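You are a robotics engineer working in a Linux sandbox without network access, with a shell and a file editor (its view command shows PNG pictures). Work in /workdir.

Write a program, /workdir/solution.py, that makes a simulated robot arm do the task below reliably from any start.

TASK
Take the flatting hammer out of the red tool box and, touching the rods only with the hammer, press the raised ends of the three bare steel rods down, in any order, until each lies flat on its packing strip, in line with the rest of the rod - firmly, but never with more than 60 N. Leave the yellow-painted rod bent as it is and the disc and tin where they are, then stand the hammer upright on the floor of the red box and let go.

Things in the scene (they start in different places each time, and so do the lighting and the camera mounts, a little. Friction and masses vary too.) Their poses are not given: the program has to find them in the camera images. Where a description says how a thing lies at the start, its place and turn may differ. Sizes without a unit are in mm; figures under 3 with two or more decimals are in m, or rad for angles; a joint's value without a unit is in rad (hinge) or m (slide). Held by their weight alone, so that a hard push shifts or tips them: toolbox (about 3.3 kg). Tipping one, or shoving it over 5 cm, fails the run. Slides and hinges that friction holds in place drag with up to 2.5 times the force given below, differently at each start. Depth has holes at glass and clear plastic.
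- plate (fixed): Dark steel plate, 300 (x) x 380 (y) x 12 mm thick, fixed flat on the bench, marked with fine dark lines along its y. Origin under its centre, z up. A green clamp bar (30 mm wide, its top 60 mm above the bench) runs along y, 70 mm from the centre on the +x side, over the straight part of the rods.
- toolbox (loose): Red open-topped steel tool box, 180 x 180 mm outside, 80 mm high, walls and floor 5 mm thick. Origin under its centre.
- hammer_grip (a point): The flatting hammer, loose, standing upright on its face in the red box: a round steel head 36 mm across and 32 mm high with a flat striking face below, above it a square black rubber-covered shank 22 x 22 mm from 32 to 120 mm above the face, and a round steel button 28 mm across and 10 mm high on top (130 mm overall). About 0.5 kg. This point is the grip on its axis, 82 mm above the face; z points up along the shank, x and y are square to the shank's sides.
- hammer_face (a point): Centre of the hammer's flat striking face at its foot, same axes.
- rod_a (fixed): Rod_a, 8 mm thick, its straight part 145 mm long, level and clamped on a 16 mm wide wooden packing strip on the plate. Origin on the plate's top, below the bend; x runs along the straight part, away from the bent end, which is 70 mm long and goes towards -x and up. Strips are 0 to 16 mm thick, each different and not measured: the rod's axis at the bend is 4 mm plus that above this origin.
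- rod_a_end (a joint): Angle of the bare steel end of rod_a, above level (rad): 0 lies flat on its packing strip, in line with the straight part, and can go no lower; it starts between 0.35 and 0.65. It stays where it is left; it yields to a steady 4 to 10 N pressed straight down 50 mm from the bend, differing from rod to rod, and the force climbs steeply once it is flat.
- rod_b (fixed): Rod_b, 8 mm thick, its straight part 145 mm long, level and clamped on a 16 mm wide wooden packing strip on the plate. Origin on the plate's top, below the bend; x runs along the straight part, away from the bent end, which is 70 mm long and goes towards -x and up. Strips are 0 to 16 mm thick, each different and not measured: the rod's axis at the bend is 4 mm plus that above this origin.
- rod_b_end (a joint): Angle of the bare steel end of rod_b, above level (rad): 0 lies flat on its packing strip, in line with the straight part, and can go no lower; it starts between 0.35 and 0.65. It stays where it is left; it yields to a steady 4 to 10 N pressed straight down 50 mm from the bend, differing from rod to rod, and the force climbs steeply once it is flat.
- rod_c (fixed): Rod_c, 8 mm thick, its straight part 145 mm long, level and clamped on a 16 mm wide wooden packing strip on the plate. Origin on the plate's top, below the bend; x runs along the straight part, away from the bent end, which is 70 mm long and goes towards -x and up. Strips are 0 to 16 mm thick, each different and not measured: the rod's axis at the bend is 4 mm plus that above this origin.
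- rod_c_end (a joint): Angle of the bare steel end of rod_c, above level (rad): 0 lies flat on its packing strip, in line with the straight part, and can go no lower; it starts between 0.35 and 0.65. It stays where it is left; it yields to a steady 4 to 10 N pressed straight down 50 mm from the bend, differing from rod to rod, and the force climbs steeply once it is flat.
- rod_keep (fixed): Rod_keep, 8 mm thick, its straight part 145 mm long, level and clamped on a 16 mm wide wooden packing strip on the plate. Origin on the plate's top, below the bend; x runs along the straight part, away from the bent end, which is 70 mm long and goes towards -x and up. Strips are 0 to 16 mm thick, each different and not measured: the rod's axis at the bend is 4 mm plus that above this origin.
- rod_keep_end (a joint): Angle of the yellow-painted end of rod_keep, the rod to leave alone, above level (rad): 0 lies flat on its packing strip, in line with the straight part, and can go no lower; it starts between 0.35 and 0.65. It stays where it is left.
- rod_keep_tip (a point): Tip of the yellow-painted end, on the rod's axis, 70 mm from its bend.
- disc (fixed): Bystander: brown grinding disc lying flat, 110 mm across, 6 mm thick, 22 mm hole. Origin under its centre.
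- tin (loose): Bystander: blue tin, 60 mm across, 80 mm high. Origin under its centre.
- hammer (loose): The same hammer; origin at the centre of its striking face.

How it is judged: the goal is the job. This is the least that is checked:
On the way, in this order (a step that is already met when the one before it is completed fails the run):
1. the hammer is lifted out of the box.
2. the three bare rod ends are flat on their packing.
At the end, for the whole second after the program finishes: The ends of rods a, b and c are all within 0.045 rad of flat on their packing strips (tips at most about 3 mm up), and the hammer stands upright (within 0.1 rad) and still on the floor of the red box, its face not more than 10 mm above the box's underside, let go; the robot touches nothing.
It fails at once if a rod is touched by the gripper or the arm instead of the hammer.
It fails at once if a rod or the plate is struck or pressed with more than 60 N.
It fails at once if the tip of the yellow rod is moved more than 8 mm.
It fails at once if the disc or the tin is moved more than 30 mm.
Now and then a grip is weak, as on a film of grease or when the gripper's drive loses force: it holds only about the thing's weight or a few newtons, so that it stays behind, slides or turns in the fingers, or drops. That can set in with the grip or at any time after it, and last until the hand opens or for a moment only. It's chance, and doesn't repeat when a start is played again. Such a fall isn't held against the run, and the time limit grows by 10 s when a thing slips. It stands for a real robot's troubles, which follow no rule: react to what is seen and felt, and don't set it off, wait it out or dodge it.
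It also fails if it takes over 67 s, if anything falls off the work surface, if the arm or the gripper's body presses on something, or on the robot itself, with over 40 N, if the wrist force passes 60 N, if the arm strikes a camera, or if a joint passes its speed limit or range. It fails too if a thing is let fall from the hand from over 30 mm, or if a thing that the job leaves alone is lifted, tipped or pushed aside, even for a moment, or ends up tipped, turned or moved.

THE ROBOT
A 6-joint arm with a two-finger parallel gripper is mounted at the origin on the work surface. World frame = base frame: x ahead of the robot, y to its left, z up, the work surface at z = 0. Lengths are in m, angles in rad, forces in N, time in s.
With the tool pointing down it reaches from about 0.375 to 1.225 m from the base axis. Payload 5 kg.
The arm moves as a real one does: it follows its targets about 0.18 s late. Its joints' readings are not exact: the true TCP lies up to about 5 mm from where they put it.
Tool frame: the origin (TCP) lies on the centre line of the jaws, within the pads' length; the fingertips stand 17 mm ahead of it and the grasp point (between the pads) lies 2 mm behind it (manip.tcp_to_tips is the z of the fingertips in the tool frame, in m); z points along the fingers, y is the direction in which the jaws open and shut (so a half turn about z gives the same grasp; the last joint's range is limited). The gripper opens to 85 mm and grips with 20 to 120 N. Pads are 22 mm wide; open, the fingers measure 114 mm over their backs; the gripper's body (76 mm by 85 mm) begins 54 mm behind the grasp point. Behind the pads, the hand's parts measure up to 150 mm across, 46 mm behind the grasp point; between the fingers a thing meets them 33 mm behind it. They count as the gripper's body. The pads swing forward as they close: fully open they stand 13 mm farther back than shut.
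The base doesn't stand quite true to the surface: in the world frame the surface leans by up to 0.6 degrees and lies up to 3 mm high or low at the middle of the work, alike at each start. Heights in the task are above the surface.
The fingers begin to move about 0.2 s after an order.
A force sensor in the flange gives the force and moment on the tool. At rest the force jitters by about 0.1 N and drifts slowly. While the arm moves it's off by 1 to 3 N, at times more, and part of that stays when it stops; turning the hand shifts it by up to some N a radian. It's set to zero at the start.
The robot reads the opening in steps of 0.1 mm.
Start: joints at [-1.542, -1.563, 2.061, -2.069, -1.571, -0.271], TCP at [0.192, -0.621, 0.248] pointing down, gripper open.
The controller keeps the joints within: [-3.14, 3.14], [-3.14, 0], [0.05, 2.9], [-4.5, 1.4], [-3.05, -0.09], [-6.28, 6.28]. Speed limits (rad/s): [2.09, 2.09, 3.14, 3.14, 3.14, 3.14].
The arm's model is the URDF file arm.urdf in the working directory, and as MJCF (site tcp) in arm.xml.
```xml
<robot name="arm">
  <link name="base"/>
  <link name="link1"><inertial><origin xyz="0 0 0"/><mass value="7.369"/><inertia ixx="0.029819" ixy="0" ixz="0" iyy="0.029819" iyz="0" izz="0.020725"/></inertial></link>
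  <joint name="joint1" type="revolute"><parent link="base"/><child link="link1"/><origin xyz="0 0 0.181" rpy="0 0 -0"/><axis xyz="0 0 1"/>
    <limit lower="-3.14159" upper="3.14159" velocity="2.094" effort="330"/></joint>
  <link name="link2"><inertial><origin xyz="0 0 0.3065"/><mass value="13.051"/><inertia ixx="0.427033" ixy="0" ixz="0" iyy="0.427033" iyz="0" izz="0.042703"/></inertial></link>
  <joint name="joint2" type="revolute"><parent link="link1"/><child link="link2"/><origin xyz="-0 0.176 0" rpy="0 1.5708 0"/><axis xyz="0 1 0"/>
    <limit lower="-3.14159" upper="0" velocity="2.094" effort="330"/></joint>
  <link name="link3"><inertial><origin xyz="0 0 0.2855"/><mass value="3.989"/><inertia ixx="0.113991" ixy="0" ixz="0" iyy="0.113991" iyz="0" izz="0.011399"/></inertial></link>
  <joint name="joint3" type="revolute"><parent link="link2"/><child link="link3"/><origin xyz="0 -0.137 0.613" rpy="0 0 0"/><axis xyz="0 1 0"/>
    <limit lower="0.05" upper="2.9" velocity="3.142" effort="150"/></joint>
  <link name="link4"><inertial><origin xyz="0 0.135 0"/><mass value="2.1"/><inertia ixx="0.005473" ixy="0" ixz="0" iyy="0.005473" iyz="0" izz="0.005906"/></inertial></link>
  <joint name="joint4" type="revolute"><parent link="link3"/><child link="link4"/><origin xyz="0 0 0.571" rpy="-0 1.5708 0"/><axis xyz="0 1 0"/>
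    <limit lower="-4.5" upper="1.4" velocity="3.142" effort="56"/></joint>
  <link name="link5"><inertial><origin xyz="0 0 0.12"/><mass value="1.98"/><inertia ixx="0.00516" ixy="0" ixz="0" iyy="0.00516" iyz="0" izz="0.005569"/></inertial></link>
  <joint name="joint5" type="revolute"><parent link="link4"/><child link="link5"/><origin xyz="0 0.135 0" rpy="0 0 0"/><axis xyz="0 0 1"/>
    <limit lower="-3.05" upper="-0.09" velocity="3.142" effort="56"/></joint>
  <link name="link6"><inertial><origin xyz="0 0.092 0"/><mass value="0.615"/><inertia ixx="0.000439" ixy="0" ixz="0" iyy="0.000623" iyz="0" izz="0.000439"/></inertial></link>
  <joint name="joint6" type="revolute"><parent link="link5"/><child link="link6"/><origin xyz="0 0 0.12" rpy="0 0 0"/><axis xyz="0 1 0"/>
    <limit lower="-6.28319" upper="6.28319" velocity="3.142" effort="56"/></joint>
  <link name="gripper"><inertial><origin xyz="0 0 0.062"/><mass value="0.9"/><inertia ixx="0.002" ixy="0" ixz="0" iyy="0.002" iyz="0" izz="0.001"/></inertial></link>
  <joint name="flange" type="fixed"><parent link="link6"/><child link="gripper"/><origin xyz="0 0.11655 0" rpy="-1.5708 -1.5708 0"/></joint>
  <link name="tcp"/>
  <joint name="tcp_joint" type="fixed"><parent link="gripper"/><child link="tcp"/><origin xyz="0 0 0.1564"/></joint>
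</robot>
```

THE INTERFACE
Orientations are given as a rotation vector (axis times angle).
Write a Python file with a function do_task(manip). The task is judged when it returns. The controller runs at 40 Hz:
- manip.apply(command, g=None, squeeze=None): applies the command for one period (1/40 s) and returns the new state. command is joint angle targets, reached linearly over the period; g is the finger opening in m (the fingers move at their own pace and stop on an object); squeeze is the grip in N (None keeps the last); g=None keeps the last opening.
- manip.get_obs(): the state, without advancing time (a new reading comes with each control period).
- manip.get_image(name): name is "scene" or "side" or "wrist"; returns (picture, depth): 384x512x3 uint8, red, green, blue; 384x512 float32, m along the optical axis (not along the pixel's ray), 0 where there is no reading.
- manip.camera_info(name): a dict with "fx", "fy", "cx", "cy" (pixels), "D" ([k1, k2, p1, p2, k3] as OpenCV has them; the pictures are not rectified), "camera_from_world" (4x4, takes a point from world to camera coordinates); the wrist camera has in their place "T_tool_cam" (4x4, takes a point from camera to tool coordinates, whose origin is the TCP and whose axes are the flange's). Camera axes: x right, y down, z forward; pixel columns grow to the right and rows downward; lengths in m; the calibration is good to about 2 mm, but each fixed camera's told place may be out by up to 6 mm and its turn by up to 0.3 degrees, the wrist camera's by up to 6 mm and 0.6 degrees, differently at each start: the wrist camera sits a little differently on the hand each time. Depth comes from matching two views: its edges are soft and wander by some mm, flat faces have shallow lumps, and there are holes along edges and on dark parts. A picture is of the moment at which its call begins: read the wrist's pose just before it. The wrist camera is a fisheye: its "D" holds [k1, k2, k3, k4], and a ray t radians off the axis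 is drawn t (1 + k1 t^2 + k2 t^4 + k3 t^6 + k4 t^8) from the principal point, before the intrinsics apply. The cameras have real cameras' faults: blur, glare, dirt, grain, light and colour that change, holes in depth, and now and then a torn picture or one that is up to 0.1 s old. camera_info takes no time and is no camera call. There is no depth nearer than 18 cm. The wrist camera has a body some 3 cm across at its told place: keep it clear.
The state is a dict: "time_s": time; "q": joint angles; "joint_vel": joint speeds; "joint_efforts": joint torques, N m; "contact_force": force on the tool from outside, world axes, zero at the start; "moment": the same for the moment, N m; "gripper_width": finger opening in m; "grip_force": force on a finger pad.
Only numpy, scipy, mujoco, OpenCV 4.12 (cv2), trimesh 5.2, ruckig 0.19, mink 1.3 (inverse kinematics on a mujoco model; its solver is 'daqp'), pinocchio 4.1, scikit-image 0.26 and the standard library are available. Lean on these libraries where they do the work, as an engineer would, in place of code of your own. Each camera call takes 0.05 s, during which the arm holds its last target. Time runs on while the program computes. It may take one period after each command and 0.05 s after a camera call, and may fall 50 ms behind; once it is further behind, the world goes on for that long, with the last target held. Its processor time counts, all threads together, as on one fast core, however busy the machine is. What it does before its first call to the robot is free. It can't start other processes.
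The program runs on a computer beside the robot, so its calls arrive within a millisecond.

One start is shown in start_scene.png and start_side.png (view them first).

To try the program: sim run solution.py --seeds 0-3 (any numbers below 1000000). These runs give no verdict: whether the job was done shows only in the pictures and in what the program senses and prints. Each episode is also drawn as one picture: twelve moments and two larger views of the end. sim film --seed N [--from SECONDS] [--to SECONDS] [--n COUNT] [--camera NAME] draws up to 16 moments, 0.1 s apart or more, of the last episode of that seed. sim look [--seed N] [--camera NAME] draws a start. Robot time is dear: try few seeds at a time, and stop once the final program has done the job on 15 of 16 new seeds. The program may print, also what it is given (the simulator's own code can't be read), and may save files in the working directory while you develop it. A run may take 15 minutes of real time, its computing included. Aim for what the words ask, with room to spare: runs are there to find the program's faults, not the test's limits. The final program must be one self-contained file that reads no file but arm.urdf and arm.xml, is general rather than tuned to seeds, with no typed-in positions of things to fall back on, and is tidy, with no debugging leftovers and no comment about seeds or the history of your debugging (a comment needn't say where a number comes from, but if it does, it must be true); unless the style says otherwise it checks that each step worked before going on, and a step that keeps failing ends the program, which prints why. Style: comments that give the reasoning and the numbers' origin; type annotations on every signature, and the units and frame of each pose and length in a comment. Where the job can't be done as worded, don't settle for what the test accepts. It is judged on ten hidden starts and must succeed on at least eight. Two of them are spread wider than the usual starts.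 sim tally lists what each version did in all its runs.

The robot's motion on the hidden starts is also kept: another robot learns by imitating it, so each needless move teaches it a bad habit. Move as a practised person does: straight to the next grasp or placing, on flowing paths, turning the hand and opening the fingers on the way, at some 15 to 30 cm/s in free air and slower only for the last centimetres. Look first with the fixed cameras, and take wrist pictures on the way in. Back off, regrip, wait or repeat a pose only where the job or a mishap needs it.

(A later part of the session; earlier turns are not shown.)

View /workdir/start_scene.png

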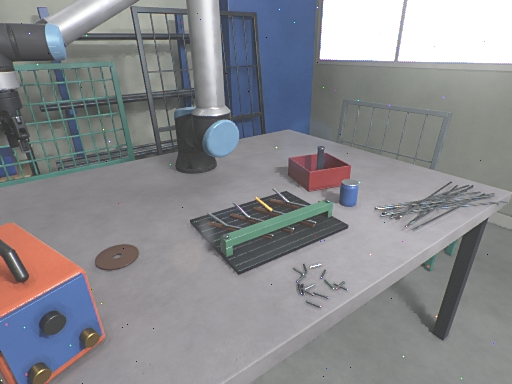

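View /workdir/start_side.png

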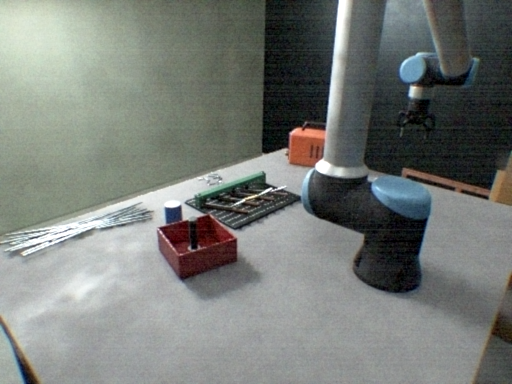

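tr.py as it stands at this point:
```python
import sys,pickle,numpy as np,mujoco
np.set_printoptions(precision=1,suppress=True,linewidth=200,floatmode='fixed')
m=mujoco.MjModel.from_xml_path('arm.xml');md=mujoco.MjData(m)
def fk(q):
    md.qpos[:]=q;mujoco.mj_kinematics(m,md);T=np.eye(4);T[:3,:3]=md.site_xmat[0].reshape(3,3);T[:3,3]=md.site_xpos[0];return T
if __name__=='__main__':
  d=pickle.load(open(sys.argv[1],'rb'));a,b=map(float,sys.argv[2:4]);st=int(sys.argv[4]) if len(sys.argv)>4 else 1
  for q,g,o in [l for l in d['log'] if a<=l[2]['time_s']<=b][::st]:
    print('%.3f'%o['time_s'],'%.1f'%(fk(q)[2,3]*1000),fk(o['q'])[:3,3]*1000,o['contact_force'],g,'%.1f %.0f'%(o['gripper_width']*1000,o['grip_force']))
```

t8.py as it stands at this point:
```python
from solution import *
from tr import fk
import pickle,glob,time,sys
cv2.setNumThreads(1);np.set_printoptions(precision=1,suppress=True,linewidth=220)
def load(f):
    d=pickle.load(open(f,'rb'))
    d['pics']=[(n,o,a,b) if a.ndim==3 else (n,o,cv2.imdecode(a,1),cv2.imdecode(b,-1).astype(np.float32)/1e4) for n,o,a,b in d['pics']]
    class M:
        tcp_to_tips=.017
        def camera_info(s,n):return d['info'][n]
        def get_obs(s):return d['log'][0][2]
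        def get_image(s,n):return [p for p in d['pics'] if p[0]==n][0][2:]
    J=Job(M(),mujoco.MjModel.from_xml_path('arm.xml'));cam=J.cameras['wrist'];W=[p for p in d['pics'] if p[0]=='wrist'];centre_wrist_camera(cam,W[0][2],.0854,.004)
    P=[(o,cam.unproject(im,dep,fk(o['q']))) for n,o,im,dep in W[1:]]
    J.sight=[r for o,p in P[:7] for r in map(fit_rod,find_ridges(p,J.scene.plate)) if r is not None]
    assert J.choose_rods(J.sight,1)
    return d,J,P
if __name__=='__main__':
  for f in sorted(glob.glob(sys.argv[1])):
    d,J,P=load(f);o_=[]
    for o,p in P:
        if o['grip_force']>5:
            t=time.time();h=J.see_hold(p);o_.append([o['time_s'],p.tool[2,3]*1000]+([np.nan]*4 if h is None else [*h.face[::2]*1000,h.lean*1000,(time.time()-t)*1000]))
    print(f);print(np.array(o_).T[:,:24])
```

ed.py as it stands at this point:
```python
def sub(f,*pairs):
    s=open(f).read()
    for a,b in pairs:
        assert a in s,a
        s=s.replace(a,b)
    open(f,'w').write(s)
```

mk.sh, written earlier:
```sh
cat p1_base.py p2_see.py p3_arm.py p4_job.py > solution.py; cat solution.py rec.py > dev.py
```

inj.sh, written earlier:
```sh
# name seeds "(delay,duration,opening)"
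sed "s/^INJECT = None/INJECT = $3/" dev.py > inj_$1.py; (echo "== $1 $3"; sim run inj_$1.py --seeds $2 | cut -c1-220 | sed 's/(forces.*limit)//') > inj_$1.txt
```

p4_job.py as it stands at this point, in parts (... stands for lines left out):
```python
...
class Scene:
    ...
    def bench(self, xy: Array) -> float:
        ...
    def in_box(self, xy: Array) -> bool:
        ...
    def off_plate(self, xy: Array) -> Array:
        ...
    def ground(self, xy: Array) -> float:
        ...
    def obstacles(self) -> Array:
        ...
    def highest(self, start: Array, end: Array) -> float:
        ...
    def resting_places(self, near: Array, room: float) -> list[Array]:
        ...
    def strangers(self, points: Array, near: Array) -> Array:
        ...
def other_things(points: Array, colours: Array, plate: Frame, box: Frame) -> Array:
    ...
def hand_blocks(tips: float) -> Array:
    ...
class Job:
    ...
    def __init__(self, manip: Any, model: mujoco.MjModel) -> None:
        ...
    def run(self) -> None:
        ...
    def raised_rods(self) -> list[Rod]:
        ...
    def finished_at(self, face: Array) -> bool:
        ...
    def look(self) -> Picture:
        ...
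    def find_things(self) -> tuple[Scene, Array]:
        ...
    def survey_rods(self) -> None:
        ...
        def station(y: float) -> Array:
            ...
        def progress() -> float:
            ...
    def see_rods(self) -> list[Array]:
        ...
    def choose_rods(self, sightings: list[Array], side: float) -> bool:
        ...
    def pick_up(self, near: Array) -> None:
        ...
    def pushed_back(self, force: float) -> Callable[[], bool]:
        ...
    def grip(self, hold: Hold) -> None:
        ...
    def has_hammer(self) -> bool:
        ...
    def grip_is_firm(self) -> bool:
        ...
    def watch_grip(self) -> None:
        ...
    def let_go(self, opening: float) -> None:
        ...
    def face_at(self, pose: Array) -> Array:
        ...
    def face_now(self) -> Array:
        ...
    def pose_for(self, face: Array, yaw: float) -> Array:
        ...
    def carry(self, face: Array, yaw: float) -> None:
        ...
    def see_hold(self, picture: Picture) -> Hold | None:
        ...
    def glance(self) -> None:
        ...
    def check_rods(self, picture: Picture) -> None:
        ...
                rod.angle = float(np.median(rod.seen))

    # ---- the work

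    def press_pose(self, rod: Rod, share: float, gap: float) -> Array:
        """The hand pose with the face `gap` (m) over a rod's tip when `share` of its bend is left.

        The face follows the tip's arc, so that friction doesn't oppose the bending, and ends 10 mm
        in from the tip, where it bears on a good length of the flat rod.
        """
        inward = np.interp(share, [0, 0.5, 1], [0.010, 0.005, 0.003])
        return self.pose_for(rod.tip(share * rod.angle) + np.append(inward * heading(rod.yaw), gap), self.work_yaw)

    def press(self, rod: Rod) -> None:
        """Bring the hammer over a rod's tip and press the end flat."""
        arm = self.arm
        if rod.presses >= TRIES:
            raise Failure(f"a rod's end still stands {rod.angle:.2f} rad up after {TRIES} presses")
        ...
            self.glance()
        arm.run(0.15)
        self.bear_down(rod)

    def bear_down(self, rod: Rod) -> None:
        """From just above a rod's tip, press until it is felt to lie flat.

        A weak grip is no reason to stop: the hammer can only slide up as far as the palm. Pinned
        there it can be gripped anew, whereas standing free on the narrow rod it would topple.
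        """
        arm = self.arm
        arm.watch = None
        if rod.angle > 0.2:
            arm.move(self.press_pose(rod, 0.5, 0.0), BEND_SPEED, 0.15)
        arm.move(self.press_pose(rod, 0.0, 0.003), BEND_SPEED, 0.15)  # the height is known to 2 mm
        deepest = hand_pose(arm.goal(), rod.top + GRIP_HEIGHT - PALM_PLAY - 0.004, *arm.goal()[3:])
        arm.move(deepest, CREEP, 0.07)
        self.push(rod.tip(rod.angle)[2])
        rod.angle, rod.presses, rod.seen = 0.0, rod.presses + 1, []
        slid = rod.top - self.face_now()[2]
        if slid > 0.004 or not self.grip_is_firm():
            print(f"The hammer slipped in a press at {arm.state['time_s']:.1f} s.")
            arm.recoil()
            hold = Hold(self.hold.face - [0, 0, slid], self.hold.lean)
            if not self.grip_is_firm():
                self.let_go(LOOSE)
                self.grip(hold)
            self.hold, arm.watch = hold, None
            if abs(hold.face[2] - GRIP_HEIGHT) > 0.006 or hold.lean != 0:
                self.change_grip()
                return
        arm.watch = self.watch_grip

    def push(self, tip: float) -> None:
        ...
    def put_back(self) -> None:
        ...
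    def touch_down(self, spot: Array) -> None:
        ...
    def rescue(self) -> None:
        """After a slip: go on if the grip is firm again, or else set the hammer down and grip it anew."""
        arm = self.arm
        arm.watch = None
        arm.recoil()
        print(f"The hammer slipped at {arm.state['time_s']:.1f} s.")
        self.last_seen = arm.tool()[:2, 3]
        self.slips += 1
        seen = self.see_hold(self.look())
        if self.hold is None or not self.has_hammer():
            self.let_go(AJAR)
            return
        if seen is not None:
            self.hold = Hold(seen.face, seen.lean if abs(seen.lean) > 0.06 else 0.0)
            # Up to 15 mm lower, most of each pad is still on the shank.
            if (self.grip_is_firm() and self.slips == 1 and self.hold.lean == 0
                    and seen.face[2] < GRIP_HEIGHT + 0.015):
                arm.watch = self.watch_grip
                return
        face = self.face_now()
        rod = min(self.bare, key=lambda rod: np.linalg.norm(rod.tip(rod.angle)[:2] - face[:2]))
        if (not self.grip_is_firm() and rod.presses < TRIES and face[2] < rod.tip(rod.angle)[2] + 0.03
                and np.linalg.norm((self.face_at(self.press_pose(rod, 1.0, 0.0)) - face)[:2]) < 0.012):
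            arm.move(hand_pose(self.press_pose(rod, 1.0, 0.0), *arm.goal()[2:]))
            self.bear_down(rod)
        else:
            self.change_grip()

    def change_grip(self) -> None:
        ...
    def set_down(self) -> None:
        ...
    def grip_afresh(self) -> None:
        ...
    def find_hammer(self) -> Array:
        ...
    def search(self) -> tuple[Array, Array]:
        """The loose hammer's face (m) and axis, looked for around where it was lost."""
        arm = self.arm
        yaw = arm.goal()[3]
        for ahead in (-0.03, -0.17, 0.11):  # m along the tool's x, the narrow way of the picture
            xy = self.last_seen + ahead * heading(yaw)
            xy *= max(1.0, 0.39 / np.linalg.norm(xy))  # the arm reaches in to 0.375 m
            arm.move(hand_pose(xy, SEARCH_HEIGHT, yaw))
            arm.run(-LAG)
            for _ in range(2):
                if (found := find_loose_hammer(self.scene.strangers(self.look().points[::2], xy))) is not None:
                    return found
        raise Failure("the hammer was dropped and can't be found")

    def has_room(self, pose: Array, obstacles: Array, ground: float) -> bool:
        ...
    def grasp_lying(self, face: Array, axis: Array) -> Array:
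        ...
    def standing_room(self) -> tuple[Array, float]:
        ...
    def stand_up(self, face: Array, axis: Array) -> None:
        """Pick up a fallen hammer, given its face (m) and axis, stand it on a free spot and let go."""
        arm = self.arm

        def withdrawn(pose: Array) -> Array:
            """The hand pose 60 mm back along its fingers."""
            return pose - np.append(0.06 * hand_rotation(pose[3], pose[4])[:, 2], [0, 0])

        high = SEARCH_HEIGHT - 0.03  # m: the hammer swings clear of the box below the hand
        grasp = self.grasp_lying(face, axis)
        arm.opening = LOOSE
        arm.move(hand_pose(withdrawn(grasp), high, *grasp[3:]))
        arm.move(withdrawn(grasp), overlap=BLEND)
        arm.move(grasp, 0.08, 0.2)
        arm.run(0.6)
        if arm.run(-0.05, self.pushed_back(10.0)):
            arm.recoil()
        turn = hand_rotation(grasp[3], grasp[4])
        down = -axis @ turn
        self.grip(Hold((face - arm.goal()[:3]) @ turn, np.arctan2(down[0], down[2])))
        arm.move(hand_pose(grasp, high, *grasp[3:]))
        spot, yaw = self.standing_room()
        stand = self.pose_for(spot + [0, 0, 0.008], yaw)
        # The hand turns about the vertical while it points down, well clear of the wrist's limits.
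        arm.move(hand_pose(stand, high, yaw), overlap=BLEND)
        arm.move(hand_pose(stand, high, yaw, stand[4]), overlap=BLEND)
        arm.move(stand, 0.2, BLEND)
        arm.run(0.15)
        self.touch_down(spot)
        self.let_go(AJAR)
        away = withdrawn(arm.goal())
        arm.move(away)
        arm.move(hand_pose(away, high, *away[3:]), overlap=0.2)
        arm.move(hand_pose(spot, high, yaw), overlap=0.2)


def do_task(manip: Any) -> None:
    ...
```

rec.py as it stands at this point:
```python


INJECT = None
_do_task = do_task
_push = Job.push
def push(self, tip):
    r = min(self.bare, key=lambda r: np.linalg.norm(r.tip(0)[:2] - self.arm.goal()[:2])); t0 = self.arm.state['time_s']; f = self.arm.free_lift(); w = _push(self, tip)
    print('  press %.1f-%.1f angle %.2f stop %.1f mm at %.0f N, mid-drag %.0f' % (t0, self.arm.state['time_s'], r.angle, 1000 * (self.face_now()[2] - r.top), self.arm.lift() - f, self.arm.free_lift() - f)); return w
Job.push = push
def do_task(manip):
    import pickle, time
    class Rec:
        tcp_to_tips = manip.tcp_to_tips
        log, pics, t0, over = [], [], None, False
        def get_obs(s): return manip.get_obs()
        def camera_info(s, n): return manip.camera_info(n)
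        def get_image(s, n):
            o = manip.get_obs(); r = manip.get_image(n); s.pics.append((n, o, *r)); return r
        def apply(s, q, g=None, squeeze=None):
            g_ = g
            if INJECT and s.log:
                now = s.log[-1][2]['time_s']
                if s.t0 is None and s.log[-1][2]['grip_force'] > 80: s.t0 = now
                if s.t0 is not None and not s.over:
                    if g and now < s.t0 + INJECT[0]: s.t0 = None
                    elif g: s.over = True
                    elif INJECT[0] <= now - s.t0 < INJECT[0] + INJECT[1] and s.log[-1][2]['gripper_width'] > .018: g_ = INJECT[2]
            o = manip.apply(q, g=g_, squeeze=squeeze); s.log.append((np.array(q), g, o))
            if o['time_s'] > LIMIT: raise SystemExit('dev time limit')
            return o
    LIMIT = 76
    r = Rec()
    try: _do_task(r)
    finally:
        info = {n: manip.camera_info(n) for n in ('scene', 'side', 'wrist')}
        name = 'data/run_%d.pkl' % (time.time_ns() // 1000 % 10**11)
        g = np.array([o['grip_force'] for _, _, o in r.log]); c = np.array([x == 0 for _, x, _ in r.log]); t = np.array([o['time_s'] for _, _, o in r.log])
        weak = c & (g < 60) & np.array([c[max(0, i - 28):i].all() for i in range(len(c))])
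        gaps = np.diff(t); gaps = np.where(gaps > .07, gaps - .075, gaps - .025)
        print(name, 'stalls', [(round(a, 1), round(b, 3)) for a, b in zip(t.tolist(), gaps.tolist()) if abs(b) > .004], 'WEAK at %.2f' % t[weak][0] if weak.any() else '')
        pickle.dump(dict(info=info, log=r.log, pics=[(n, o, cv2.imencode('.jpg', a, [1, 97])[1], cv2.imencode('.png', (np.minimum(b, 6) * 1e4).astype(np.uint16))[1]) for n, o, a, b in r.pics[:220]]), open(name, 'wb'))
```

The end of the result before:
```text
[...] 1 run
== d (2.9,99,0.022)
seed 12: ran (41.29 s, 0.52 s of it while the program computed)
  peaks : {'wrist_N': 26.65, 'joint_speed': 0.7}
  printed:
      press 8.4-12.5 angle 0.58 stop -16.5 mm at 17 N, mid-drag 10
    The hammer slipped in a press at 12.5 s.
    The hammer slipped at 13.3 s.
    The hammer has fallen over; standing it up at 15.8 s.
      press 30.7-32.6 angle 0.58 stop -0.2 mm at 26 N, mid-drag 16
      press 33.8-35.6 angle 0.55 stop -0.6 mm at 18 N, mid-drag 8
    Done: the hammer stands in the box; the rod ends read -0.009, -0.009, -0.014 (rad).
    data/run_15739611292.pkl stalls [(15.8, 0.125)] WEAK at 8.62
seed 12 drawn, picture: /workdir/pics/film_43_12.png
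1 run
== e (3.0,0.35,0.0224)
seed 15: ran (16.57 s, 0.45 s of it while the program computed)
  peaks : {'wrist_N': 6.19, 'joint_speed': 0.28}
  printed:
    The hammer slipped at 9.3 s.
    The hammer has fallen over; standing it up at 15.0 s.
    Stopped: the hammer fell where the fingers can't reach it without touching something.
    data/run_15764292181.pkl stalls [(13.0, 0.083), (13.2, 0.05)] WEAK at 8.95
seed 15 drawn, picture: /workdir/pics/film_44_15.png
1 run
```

```bash
cd /workdir; python tr.py data/run_15739611292.pkl 12.1 13.4 2; sim film --seed 12 --from 8.5 --to 13.6 --n 16 --camera wrist;  sim film --seed 15 --from 8.6 --to 10.1 --n 12 --camera wrist; python - <<'E'
from t8 import *
d,J,P=load('data/run_15764292181.pkl');W=[p for p in d['pics'] if p[0]=='wrist'];r=[]
for (o,p),w in list(zip(P,W[1:]))[-5:]:
    S=J.scene.strangers(p.points[::2],p.tool[:2,3]);f=find_loose_hammer(S);print(o['time_s'],len(S),[g.sum() for g in clusters(S[:,:2],.005,300)],f and (f[0]*1000,f[1]*100));im=w[2][...,::-1].copy()
    for u in J.cameras['wrist'].project((S[::3]-p.tool[:3,3]).astype(float)@p.tool[:3,:3]):cv2.circle(im,tuple(u.astype(int)),0,(0,255,0))
    r.append(im)
cv2.imwrite('v.png',np.hstack([r[1],r[3],r[4]]))
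E
```

View /workdir/pics/part_5_12.png

View /workdir/v.png

```text
12.100 97.4 [ 527.5 -283.6   98.8] [ 0.3 -1.0  4.2] 0.0 22.0 1
12.150 97.1 [ 527.5 -283.6   98.4] [ 0.4 -0.9  4.6] 0.0 22.0 1
12.200 96.7 [ 527.5 -283.6   98.1] [ 0.2 -0.6  4.2] 0.0 22.0 1
12.250 96.4 [ 527.5 -283.6   97.7] [-0.4 -1.0  4.3] 0.0 22.0 1
12.300 96.0 [ 527.5 -283.6   97.4] [-0.0 -0.5  4.3] 0.0 22.0 1
12.350 95.7 [ 527.5 -283.6   97.1] [-0.1 -0.3  5.6] 0.0 22.0 1
12.400 95.3 [ 527.5 -283.6   96.8] [-0.8  0.1  7.3] 0.0 22.0 2
12.450 95.0 [ 527.6 -283.7   96.5] [-1.0  0.0  8.9] 0.0 22.0 2
12.500 94.6 [ 527.6 -283.7   96.2] [-1.5  0.7 11.1] 0.0 22.0 3
12.550 96.1 [ 527.7 -283.8   95.9] [-2.5  1.1 12.7] 0.034 22.0 3
12.600 96.1 [ 527.7 -283.8   95.8] [-2.4  1.3 13.0] 0.034 22.0 4
12.650 96.1 [ 527.7 -283.8   95.9] [-0.8  0.2  7.9] 0.034 22.0 2
12.700 96.1 [ 527.6 -283.7   96.0] [-0.0 -0.4  4.5] 0.034 22.0 1
12.750 96.1 [ 527.6 -283.6   96.0] [ 1.4 -0.5  0.4] 0.034 24.5 0
12.800 96.1 [ 527.5 -283.5   96.0] [ 1.3 -0.7  0.1] 0.034 31.6 0
12.850 96.1 [ 527.4 -283.5   96.0] [ 1.1 -0.4  0.3] 0.0 33.9 0
12.900 96.1 [ 527.4 -283.5   96.0] [ 1.2 -0.3  0.2] 0.0 34.0 0
12.950 96.1 [ 527.4 -283.5   96.0] [ 1.5 -0.6  0.3] 0.0 34.0 0
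13.000 96.1 [ 527.4 -283.5   96.1] [ 1.5 -0.4  0.2] 0.0 34.0 0
13.050 96.1 [ 527.4 -283.5   96.1] [ 1.7 -0.2  0.4] 0.0 31.6 0
13.100 96.1 [ 527.4 -283.5   96.1] [ 1.5 -0.2 -0.0] 0.0 24.5 0
13.150 96.1 [ 527.4 -283.5   96.1] [ 1.6 -0.2  0.1] 0.0 17.0 0
13.200 96.1 [ 527.4 -283.5   96.1] [ 1.4 -0.4  0.3] 0.0 9.5 0
13.250 96.1 [ 527.4 -283.5   96.1] [ 1.7 -0.4  0.2] 0.0 1.9 0
13.300 96.1 [ 527.4 -283.5   96.1] [ 1.6 -0.1 -0.0] 0.0 0.0 0
13.350 96.1 [ 527.4 -283.5   96.1] [ 1.3 -0.2  0.2] 0.0 0.0 0
13.400 96.1 [ 527.4 -283.5   96.1] [ 1.7 -0.6  0.2] 0.0 0.0 0
picture: /workdir/pics/part_5_12.png
picture: /workdir/pics/part_6_15.png
11.675 1529 [np.int64(1087)] None
11.8 1552 [np.int64(1091)] None
13.0 548 [np.int64(543)] None
13.2083 610 [np.int64(606)] None
14.9583 2307 [np.int64(1516), np.int64(633)] (array([562.7, -92.9,  31.8]), array([77.8, 62.8, -3.4]))
```

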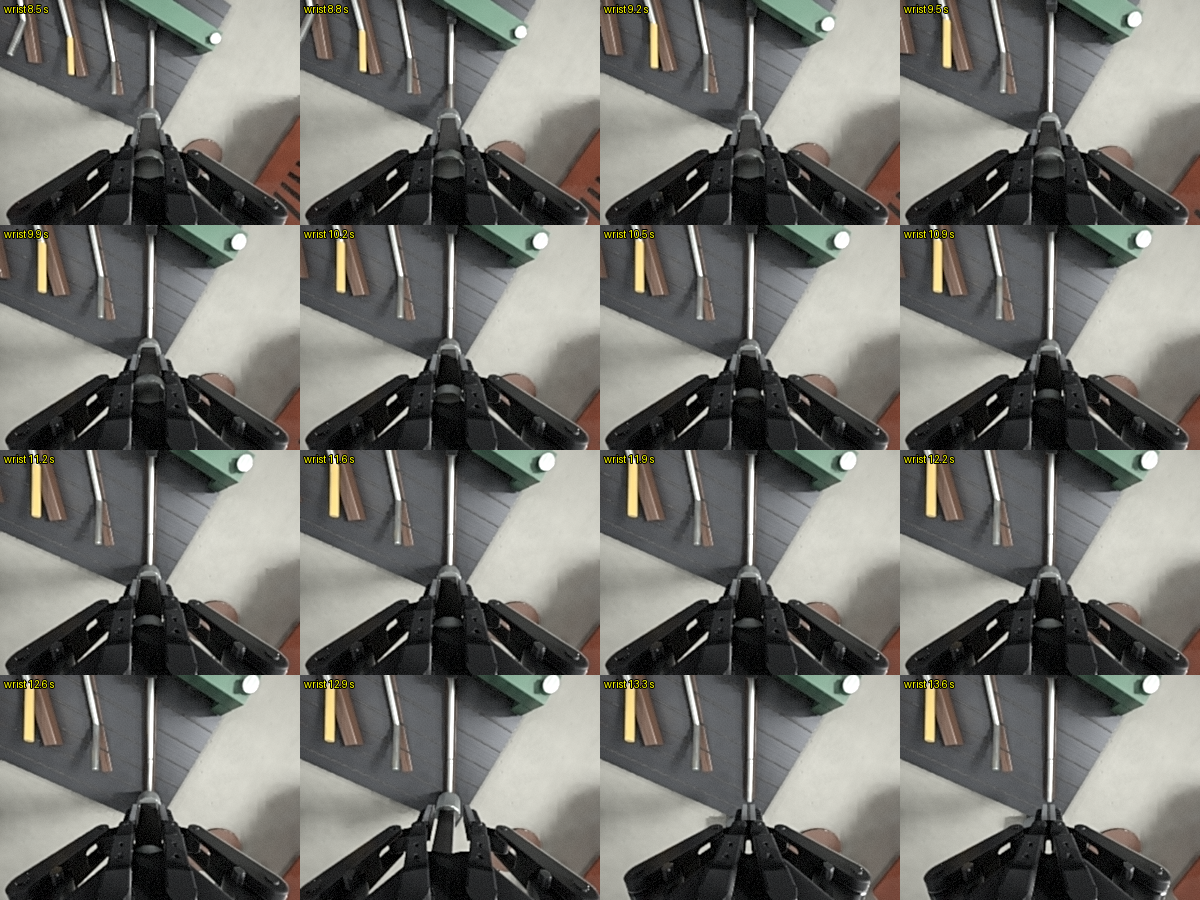

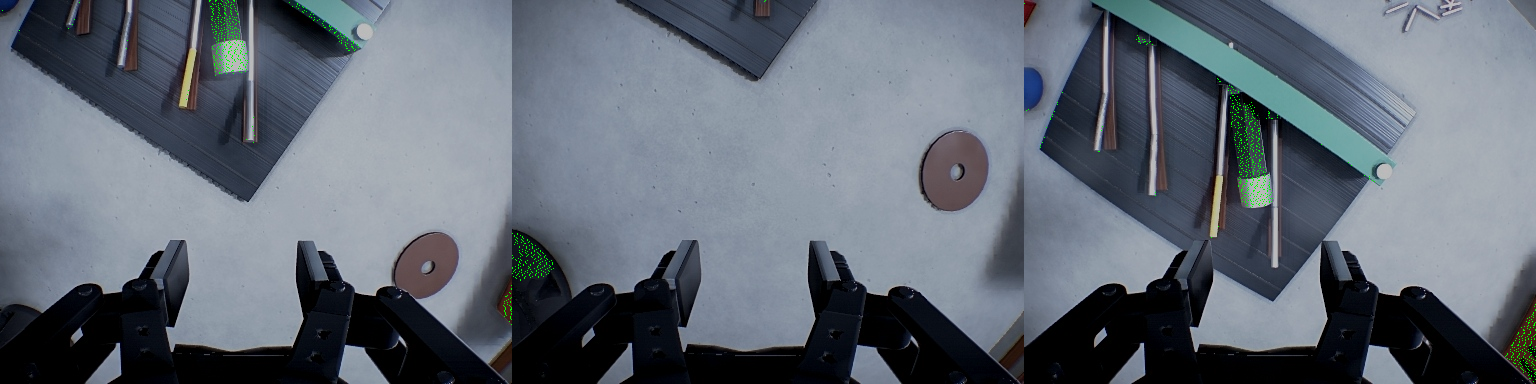

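```bash
cd /workdir; python - <<'E'
from ed import sub
sub('p4_job.py',('''        The face follows the tip's arc, so that friction doesn't oppose the bending, and ends 10 mm
        in from the tip, where it bears on a good length of the flat rod.
        """
        inward = np.interp(share, [0, 0.5, 1], [0.010, 0.005, 0.003])
        return self.pose_for(rod.tip(share * rod.angle) + np.append(inward * heading(rod.yaw), gap), self.work_yaw)
''','''        The face follows the tip's arc, so that friction doesn't oppose the bending. Its centre
        keeps 11 mm in from the tip: 7 mm of face are to spare, and in the end it lies on the rod.
        """
        return self.pose_for(rod.tip(share * rod.angle) + np.append(0.011 * heading(rod.yaw), gap), self.work_yaw)
'''),('''        A weak grip is no reason to stop: the hammer can only slide up as far as the palm. Pinned
        there it can be gripped anew, whereas standing free on the narrow rod it would topple.
''','''        A weak grip is no reason to stop: the hammer can only slide up as far as the palm, and it
        can be gripped anew on the flat rod, where the pads keep it from toppling sideways.
'''),("for ahead in (-0.03, -0.17, 0.11):","for ahead in (-0.01, 0.11, -0.15):"))
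E
sh mk.sh;  sh inj.sh d 12 "(2.9,99,0.022)"; sh inj.sh e 17 "(9.9,0.5,0.025)";  sh inj.sh c 18 "(2.7,99,0.021995)"; cat inj_[dec].txt
```

```text
== c (2.7,99,0.021995)
seed 18: stopped at 21.59 s: the force at the wrist passed 60 N (21.59 s, 0.06 s of it while the program computed)
  peaks : {'wrist_N': 68.51, 'joint_speed': 0.46}
  printed:
    The hammer slipped at 9.2 s.
    The hammer slipped at 12.7 s.
    The hammer has fallen over; standing it up at 15.1 s.
seed 18 drawn, picture: /workdir/pics/film_48_18.png
1 run
== d (2.9,99,0.022)
seed 12: ran (22.48 s, 0.33 s of it while the program computed)
  peaks : {'wrist_N': 23.07, 'joint_speed': 0.29}
  printed:
      press 8.4-10.2 angle 0.58 stop 0.4 mm at 18 N, mid-drag 11
    The hammer slipped in a press at 10.2 s.
      press 11.7-13.8 angle 0.58 stop -1.3 mm at 25 N, mid-drag 14
      press 15.0-16.9 angle 0.55 stop -1.5 mm at 18 N, mid-drag 8
    Done: the hammer stands in the box; the rod ends read -0.015, -0.015, -0.014 (rad).
    data/run_15914485832.pkl stalls [] WEAK at 8.70
seed 12 drawn, picture: /workdir/pics/film_46_12.png
1 run
== e (9.9,0.5,0.025)
seed 17: ran (26.53 s, 0.36 s of it while the program computed)
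  peaks : {'wrist_N': 28.35, 'joint_speed': 0.28}
  printed:
      press 9.5-11.2 angle 0.52 stop 0.5 mm at 26 N, mid-drag 16
      press 12.1-13.7 angle 0.45 stop 0.1 mm at 22 N, mid-drag 6
      press 14.6-17.1 angle 0.65 stop -3.8 mm at 28 N, mid-drag 13
    The hammer slipped at 17.2 s.
    The hammer slipped at 17.9 s.
    Done: the hammer stands in the box; the rod ends read -0.003, -0.007, -0.005 (rad).
    data/run_15973333376.pkl stalls [] WEAK at 16.32
seed 17 drawn, picture: /workdir/pics/film_47_17.png
1 run
```

```bash
cd /workdir; sim film --seed 18 --from 8.8 --to 13.3 --n 16 --camera wrist; sim film --seed 18 --from 14.9 --to 21.6 --n 16 --camera wrist; sim film --seed 18 --from 18 --to 21.6 --n 8 --camera scene; python tr.py data/run_15973333376.pkl 16.2 19 3
```

View /workdir/pics/part_7_18.png

View /workdir/pics/part_8_18.png

View /workdir/pics/part_9_18.png

```text
picture: /workdir/pics/part_7_18.png
picture: /workdir/pics/part_8_18.png
picture: /workdir/pics/part_9_18.png
16.200 120.5 [ 627.7 -141.0  122.3] [-0.8 -0.8  6.2] 0.0 20.7 99
16.275 120.0 [ 627.6 -141.0  121.7] [-1.0 -1.4  6.8] 0.0 20.7 99
16.350 119.5 [ 627.4 -140.9  121.0] [-1.3 -0.8  0.4] 0.0 24.6 0
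16.425 118.9 [ 627.2 -140.8  120.2] [-1.8 -1.5  0.6] 0.0 25.0 0
16.500 118.4 [ 627.2 -140.8  119.6] [-1.3 -2.2  0.8] 0.0 25.0 0
16.575 117.9 [ 627.2 -140.8  119.1] [-1.9 -1.4  0.8] 0.0 25.0 0
16.650 117.4 [ 627.2 -140.8  118.6] [-1.5 -2.0  0.7] 0.0 25.0 0
16.725 116.8 [ 627.2 -140.8  118.0] [-1.3 -1.8  0.9] 0.0 25.0 0
16.800 116.3 [ 627.2 -140.8  117.5] [-1.9 -1.9  1.2] 0.0 25.0 0
16.875 115.8 [ 627.3 -140.9  117.2] [-4.2 -0.9  9.5] 0.0 20.7 97
16.950 115.3 [ 627.5 -141.0  116.9] [-4.2 -1.0 11.1] 0.0 20.7 97
17.025 114.7 [ 627.7 -141.1  116.7] [-5.3 -0.6 16.3] 0.0 20.7 97
17.100 114.2 [ 627.9 -141.2  116.4] [-6.4 -0.4 20.9] 0.0 20.7 98
17.175 113.9 [ 628.1 -141.3  116.2] [-7.5  0.1 25.9] 0.0 20.7 99
17.300 116.1 [ 628.3 -141.5  116.2] [-6.7 -0.9 23.9] 0.0 20.7 99
17.425 116.3 [ 628.0 -141.3  116.5] [-1.4 -3.4  7.9] 0.0 20.7 97
17.550 123.5 [ 627.4 -140.9  116.9] [-1.6 -1.4 -2.8] 0.0 20.7 98
17.675 144.2 [ 626.6 -140.5  122.2] [-2.7 -1.1 -4.8] 0.0 20.7 98
17.800 169.7 [ 626.7 -140.5  138.3] [-0.7 -1.2 -2.8] 0.0 20.7 98
17.925 185.0 [ 626.6 -138.7  160.3] [-2.2 -1.3 -2.8] 0.0 20.9 73
18.000 185.0 [ 625.7 -135.0  171.6] [-1.0 -1.8 -2.2] 0.0 21.6 30
18.125 182.9 [ 624.0 -129.4  181.1] [-1.4 -1.1 -3.0] 0.0 20.7 98
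18.250 173.7 [ 623.3 -126.3  182.5] [-1.3 -2.8 -3.0] 0.0 20.7 98
18.375 157.4 [ 623.2 -119.2  177.2] [-1.6 -2.7 -3.5] 0.0 20.7 98
18.500 134.5 [ 623.2 -106.2  164.9] [-2.2 -2.0 -1.1] 0.0 20.7 98
18.625 115.6 [623.3 -92.9 145.9] [-1.3 -1.4 -2.5] 0.0 20.7 98
18.750 109.5 [623.0 -85.3 126.2] [-2.4 -1.2 -4.1] 0.0 20.7 98
18.875 108.7 [622.8 -82.6 114.4] [-1.7 -1.3 -5.2] 0.0 20.7 98
18.950 108.0 [622.8 -82.1 111.2] [-2.0 -1.6 -4.7] 0.0 20.7 98
```

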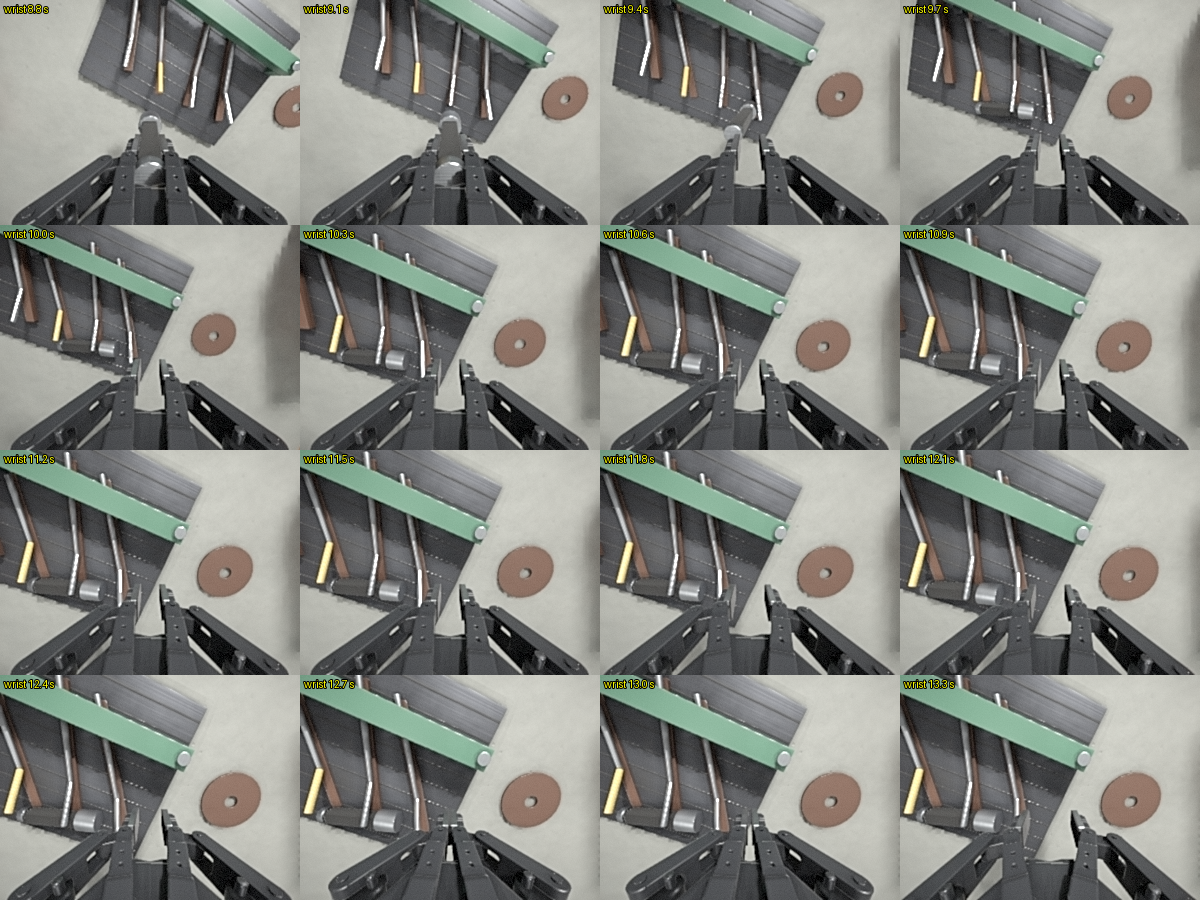

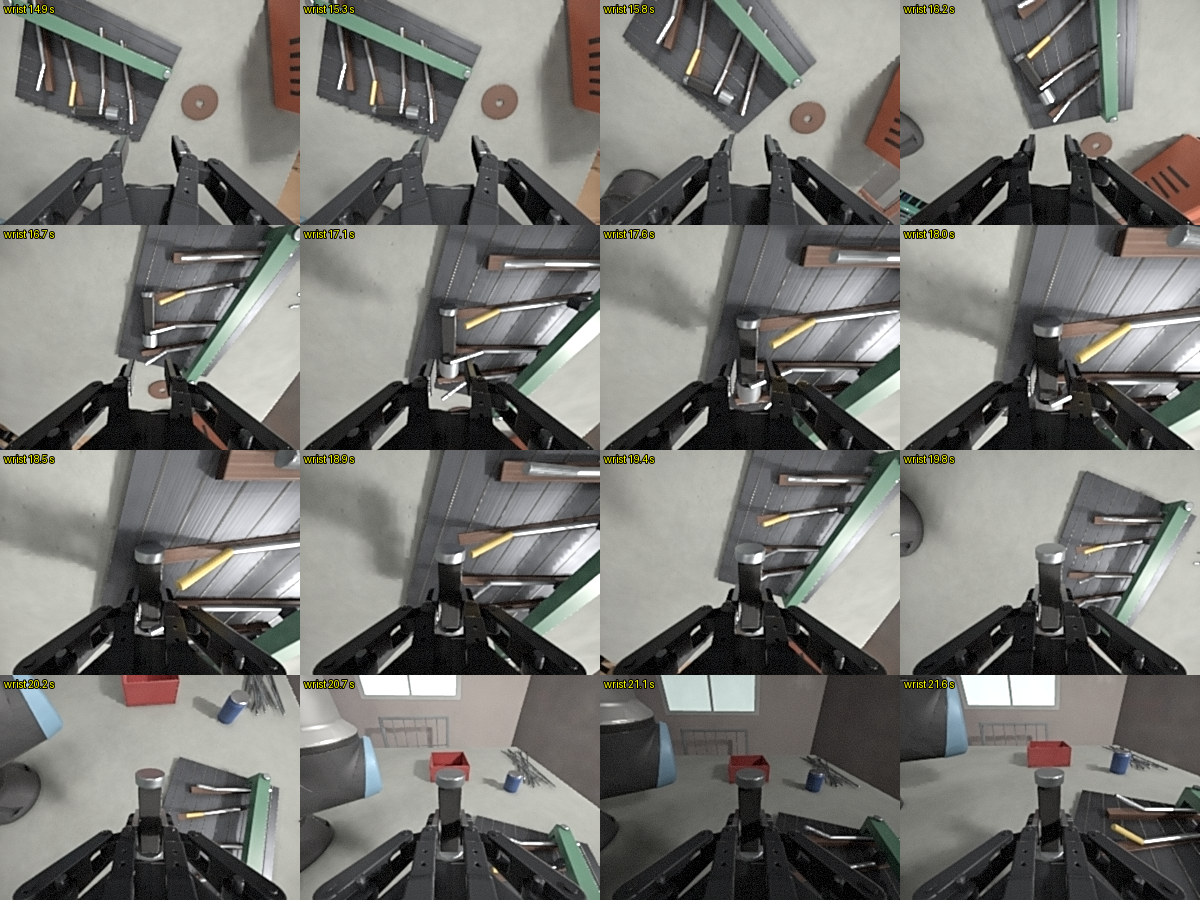

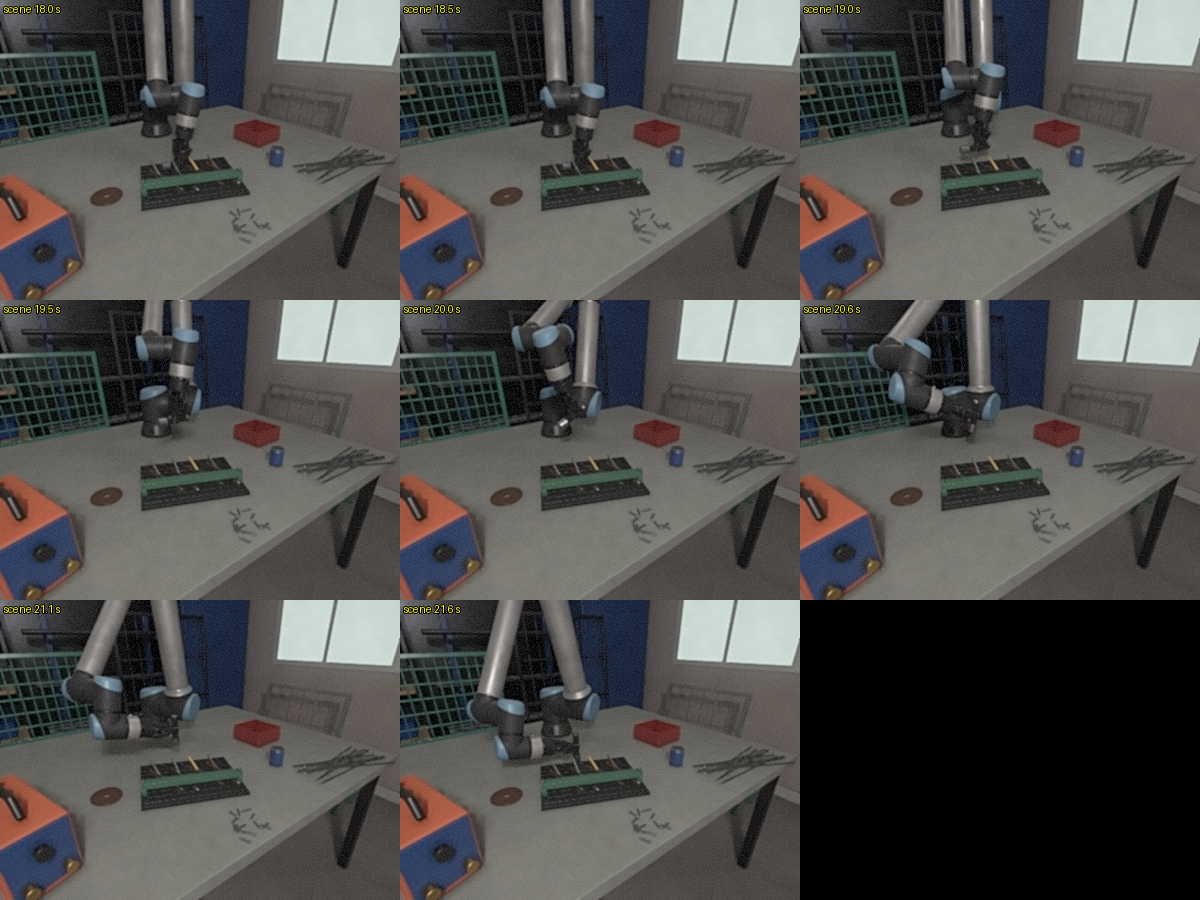

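```bash
cd /workdir; python - <<'E'
from ed import sub
sub('p4_job.py',('''        stand = self.pose_for(spot + [0, 0, 0.008], yaw)
''','''        # Unseen, and with the wrist turned far, the face's height is far less sure than usual.
        stand = self.pose_for(spot + [0, 0, 0.022], yaw)
'''),('''        arm.move(stand, 0.2, BLEND)
        arm.run(0.15)
''','''        arm.move(stand, 0.15, BLEND)
        arm.run(0.1)
'''),('''        if self.hold is None or not self.has_hammer():
            self.let_go(AJAR)
''','''        if self.hold is None or not self.has_hammer() or (seen is None and arm.state["grip_force"] < 1.0):
            self.let_go(AJAR)
'''))
sub('rec.py',("Job.push = push\n",'''Job.push = push
_td = Job.touch_down
def td(self, spot):
    _td(self, spot); print('  landed %.1f mm, tilt %.2f, face' % (1000 * (self.face_now()[2] - spot[2]), self.arm.goal()[4]), self.hold.face.round(3), 'at', spot.round(3), self.arm.state['gripper_width'])
Job.touch_down = td
'''))
E
sh mk.sh; sh inj.sh c 18 "(2.7,0.3,0.0225)"; sh inj.sh d 19 "(0.6,0.4,0.025)";  sh inj.sh e 20 "(11.0,0.4,0.025)"; cat inj_[cde].txt
```

```text
== c (2.7,0.3,0.0225)
seed 18: ran (37.83 s, 0.5 s of it while the program computed)
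  peaks : {'wrist_N': 23.65, 'joint_speed': 0.68}
  printed:
    The hammer slipped at 9.2 s.
    The hammer has fallen over; standing it up at 11.2 s.
      landed 2.6 mm, tilt 0.90, face [-0.066  0.     0.065] at [ 0.626 -0.421 -0.002] 0.019992
      press 24.9-26.6 angle 0.61 stop 0.9 mm at 23 N, mid-drag 13
      press 27.4-29.0 angle 0.46 stop 0.7 mm at 18 N, mid-drag 8
      press 30.0-31.6 angle 0.47 stop 0.5 mm at 21 N, mid-drag 10
      landed -0.1 mm, tilt 0.00, face [0.    0.    0.092] at [0.439 0.409 0.007] 0.020672
    Done: the hammer stands in the box; the rod ends read -0.013, -0.010, -0.007 (rad).
    data/run_16126678734.pkl stalls [(11.2, 0.067)] WEAK at 9.22
seed 18 drawn, picture: /workdir/pics/film_49_18.png
1 run
== d (0.6,0.4,0.025)
seed 19: ran (25.03 s, 0.33 s of it while the program computed)
  peaks : {'wrist_N': 23.03, 'joint_speed': 0.44}
  printed:
    The hammer slipped at 5.5 s.
    The hammer slipped at 7.6 s.
      press 13.0-14.7 angle 0.51 stop -0.2 mm at 19 N, mid-drag 10
      press 15.5-17.1 angle 0.40 stop -0.2 mm at 23 N, mid-drag 13
      press 17.9-19.4 angle 0.38 stop -0.2 mm at 17 N, mid-drag 7
      landed 0.8 mm, tilt 0.00, face [0.    0.    0.092] at [0.549 0.271 0.006] 0.020536
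    Done: the hammer stands in the box; the rod ends read -0.014, -0.005, -0.007 (rad).
    data/run_16186732665.pkl stalls [] WEAK at 7.60
seed 19 drawn, picture: /workdir/pics/film_50_19.png
1 run
== e (11.0,0.4,0.025)
seed 20: ran (27.88 s, 0.48 s of it while the program computed)
  peaks : {'wrist_N': 25.6, 'joint_speed': 0.41}
  printed:
      press 8.1-9.5 angle 0.43 stop 1.8 mm at 27 N, mid-drag 15
      press 10.2-11.6 angle 0.39 stop 0.9 mm at 17 N, mid-drag 7
      press 12.5-14.2 angle 0.46 stop 0.1 mm at 23 N, mid-drag 12
    The hammer slipped at 16.4 s.
    The hammer has fallen over; standing it up at 19.0 s.
    The hammer has fallen over; standing it up at 26.1 s.
    Stopped: the hammer fell where the fingers can't reach it without touching something.
    data/run_16240655691.pkl stalls [(19.0, 0.067)] WEAK at 16.45
seed 20 drawn, picture: /workdir/pics/film_51_20.png
1 run
```

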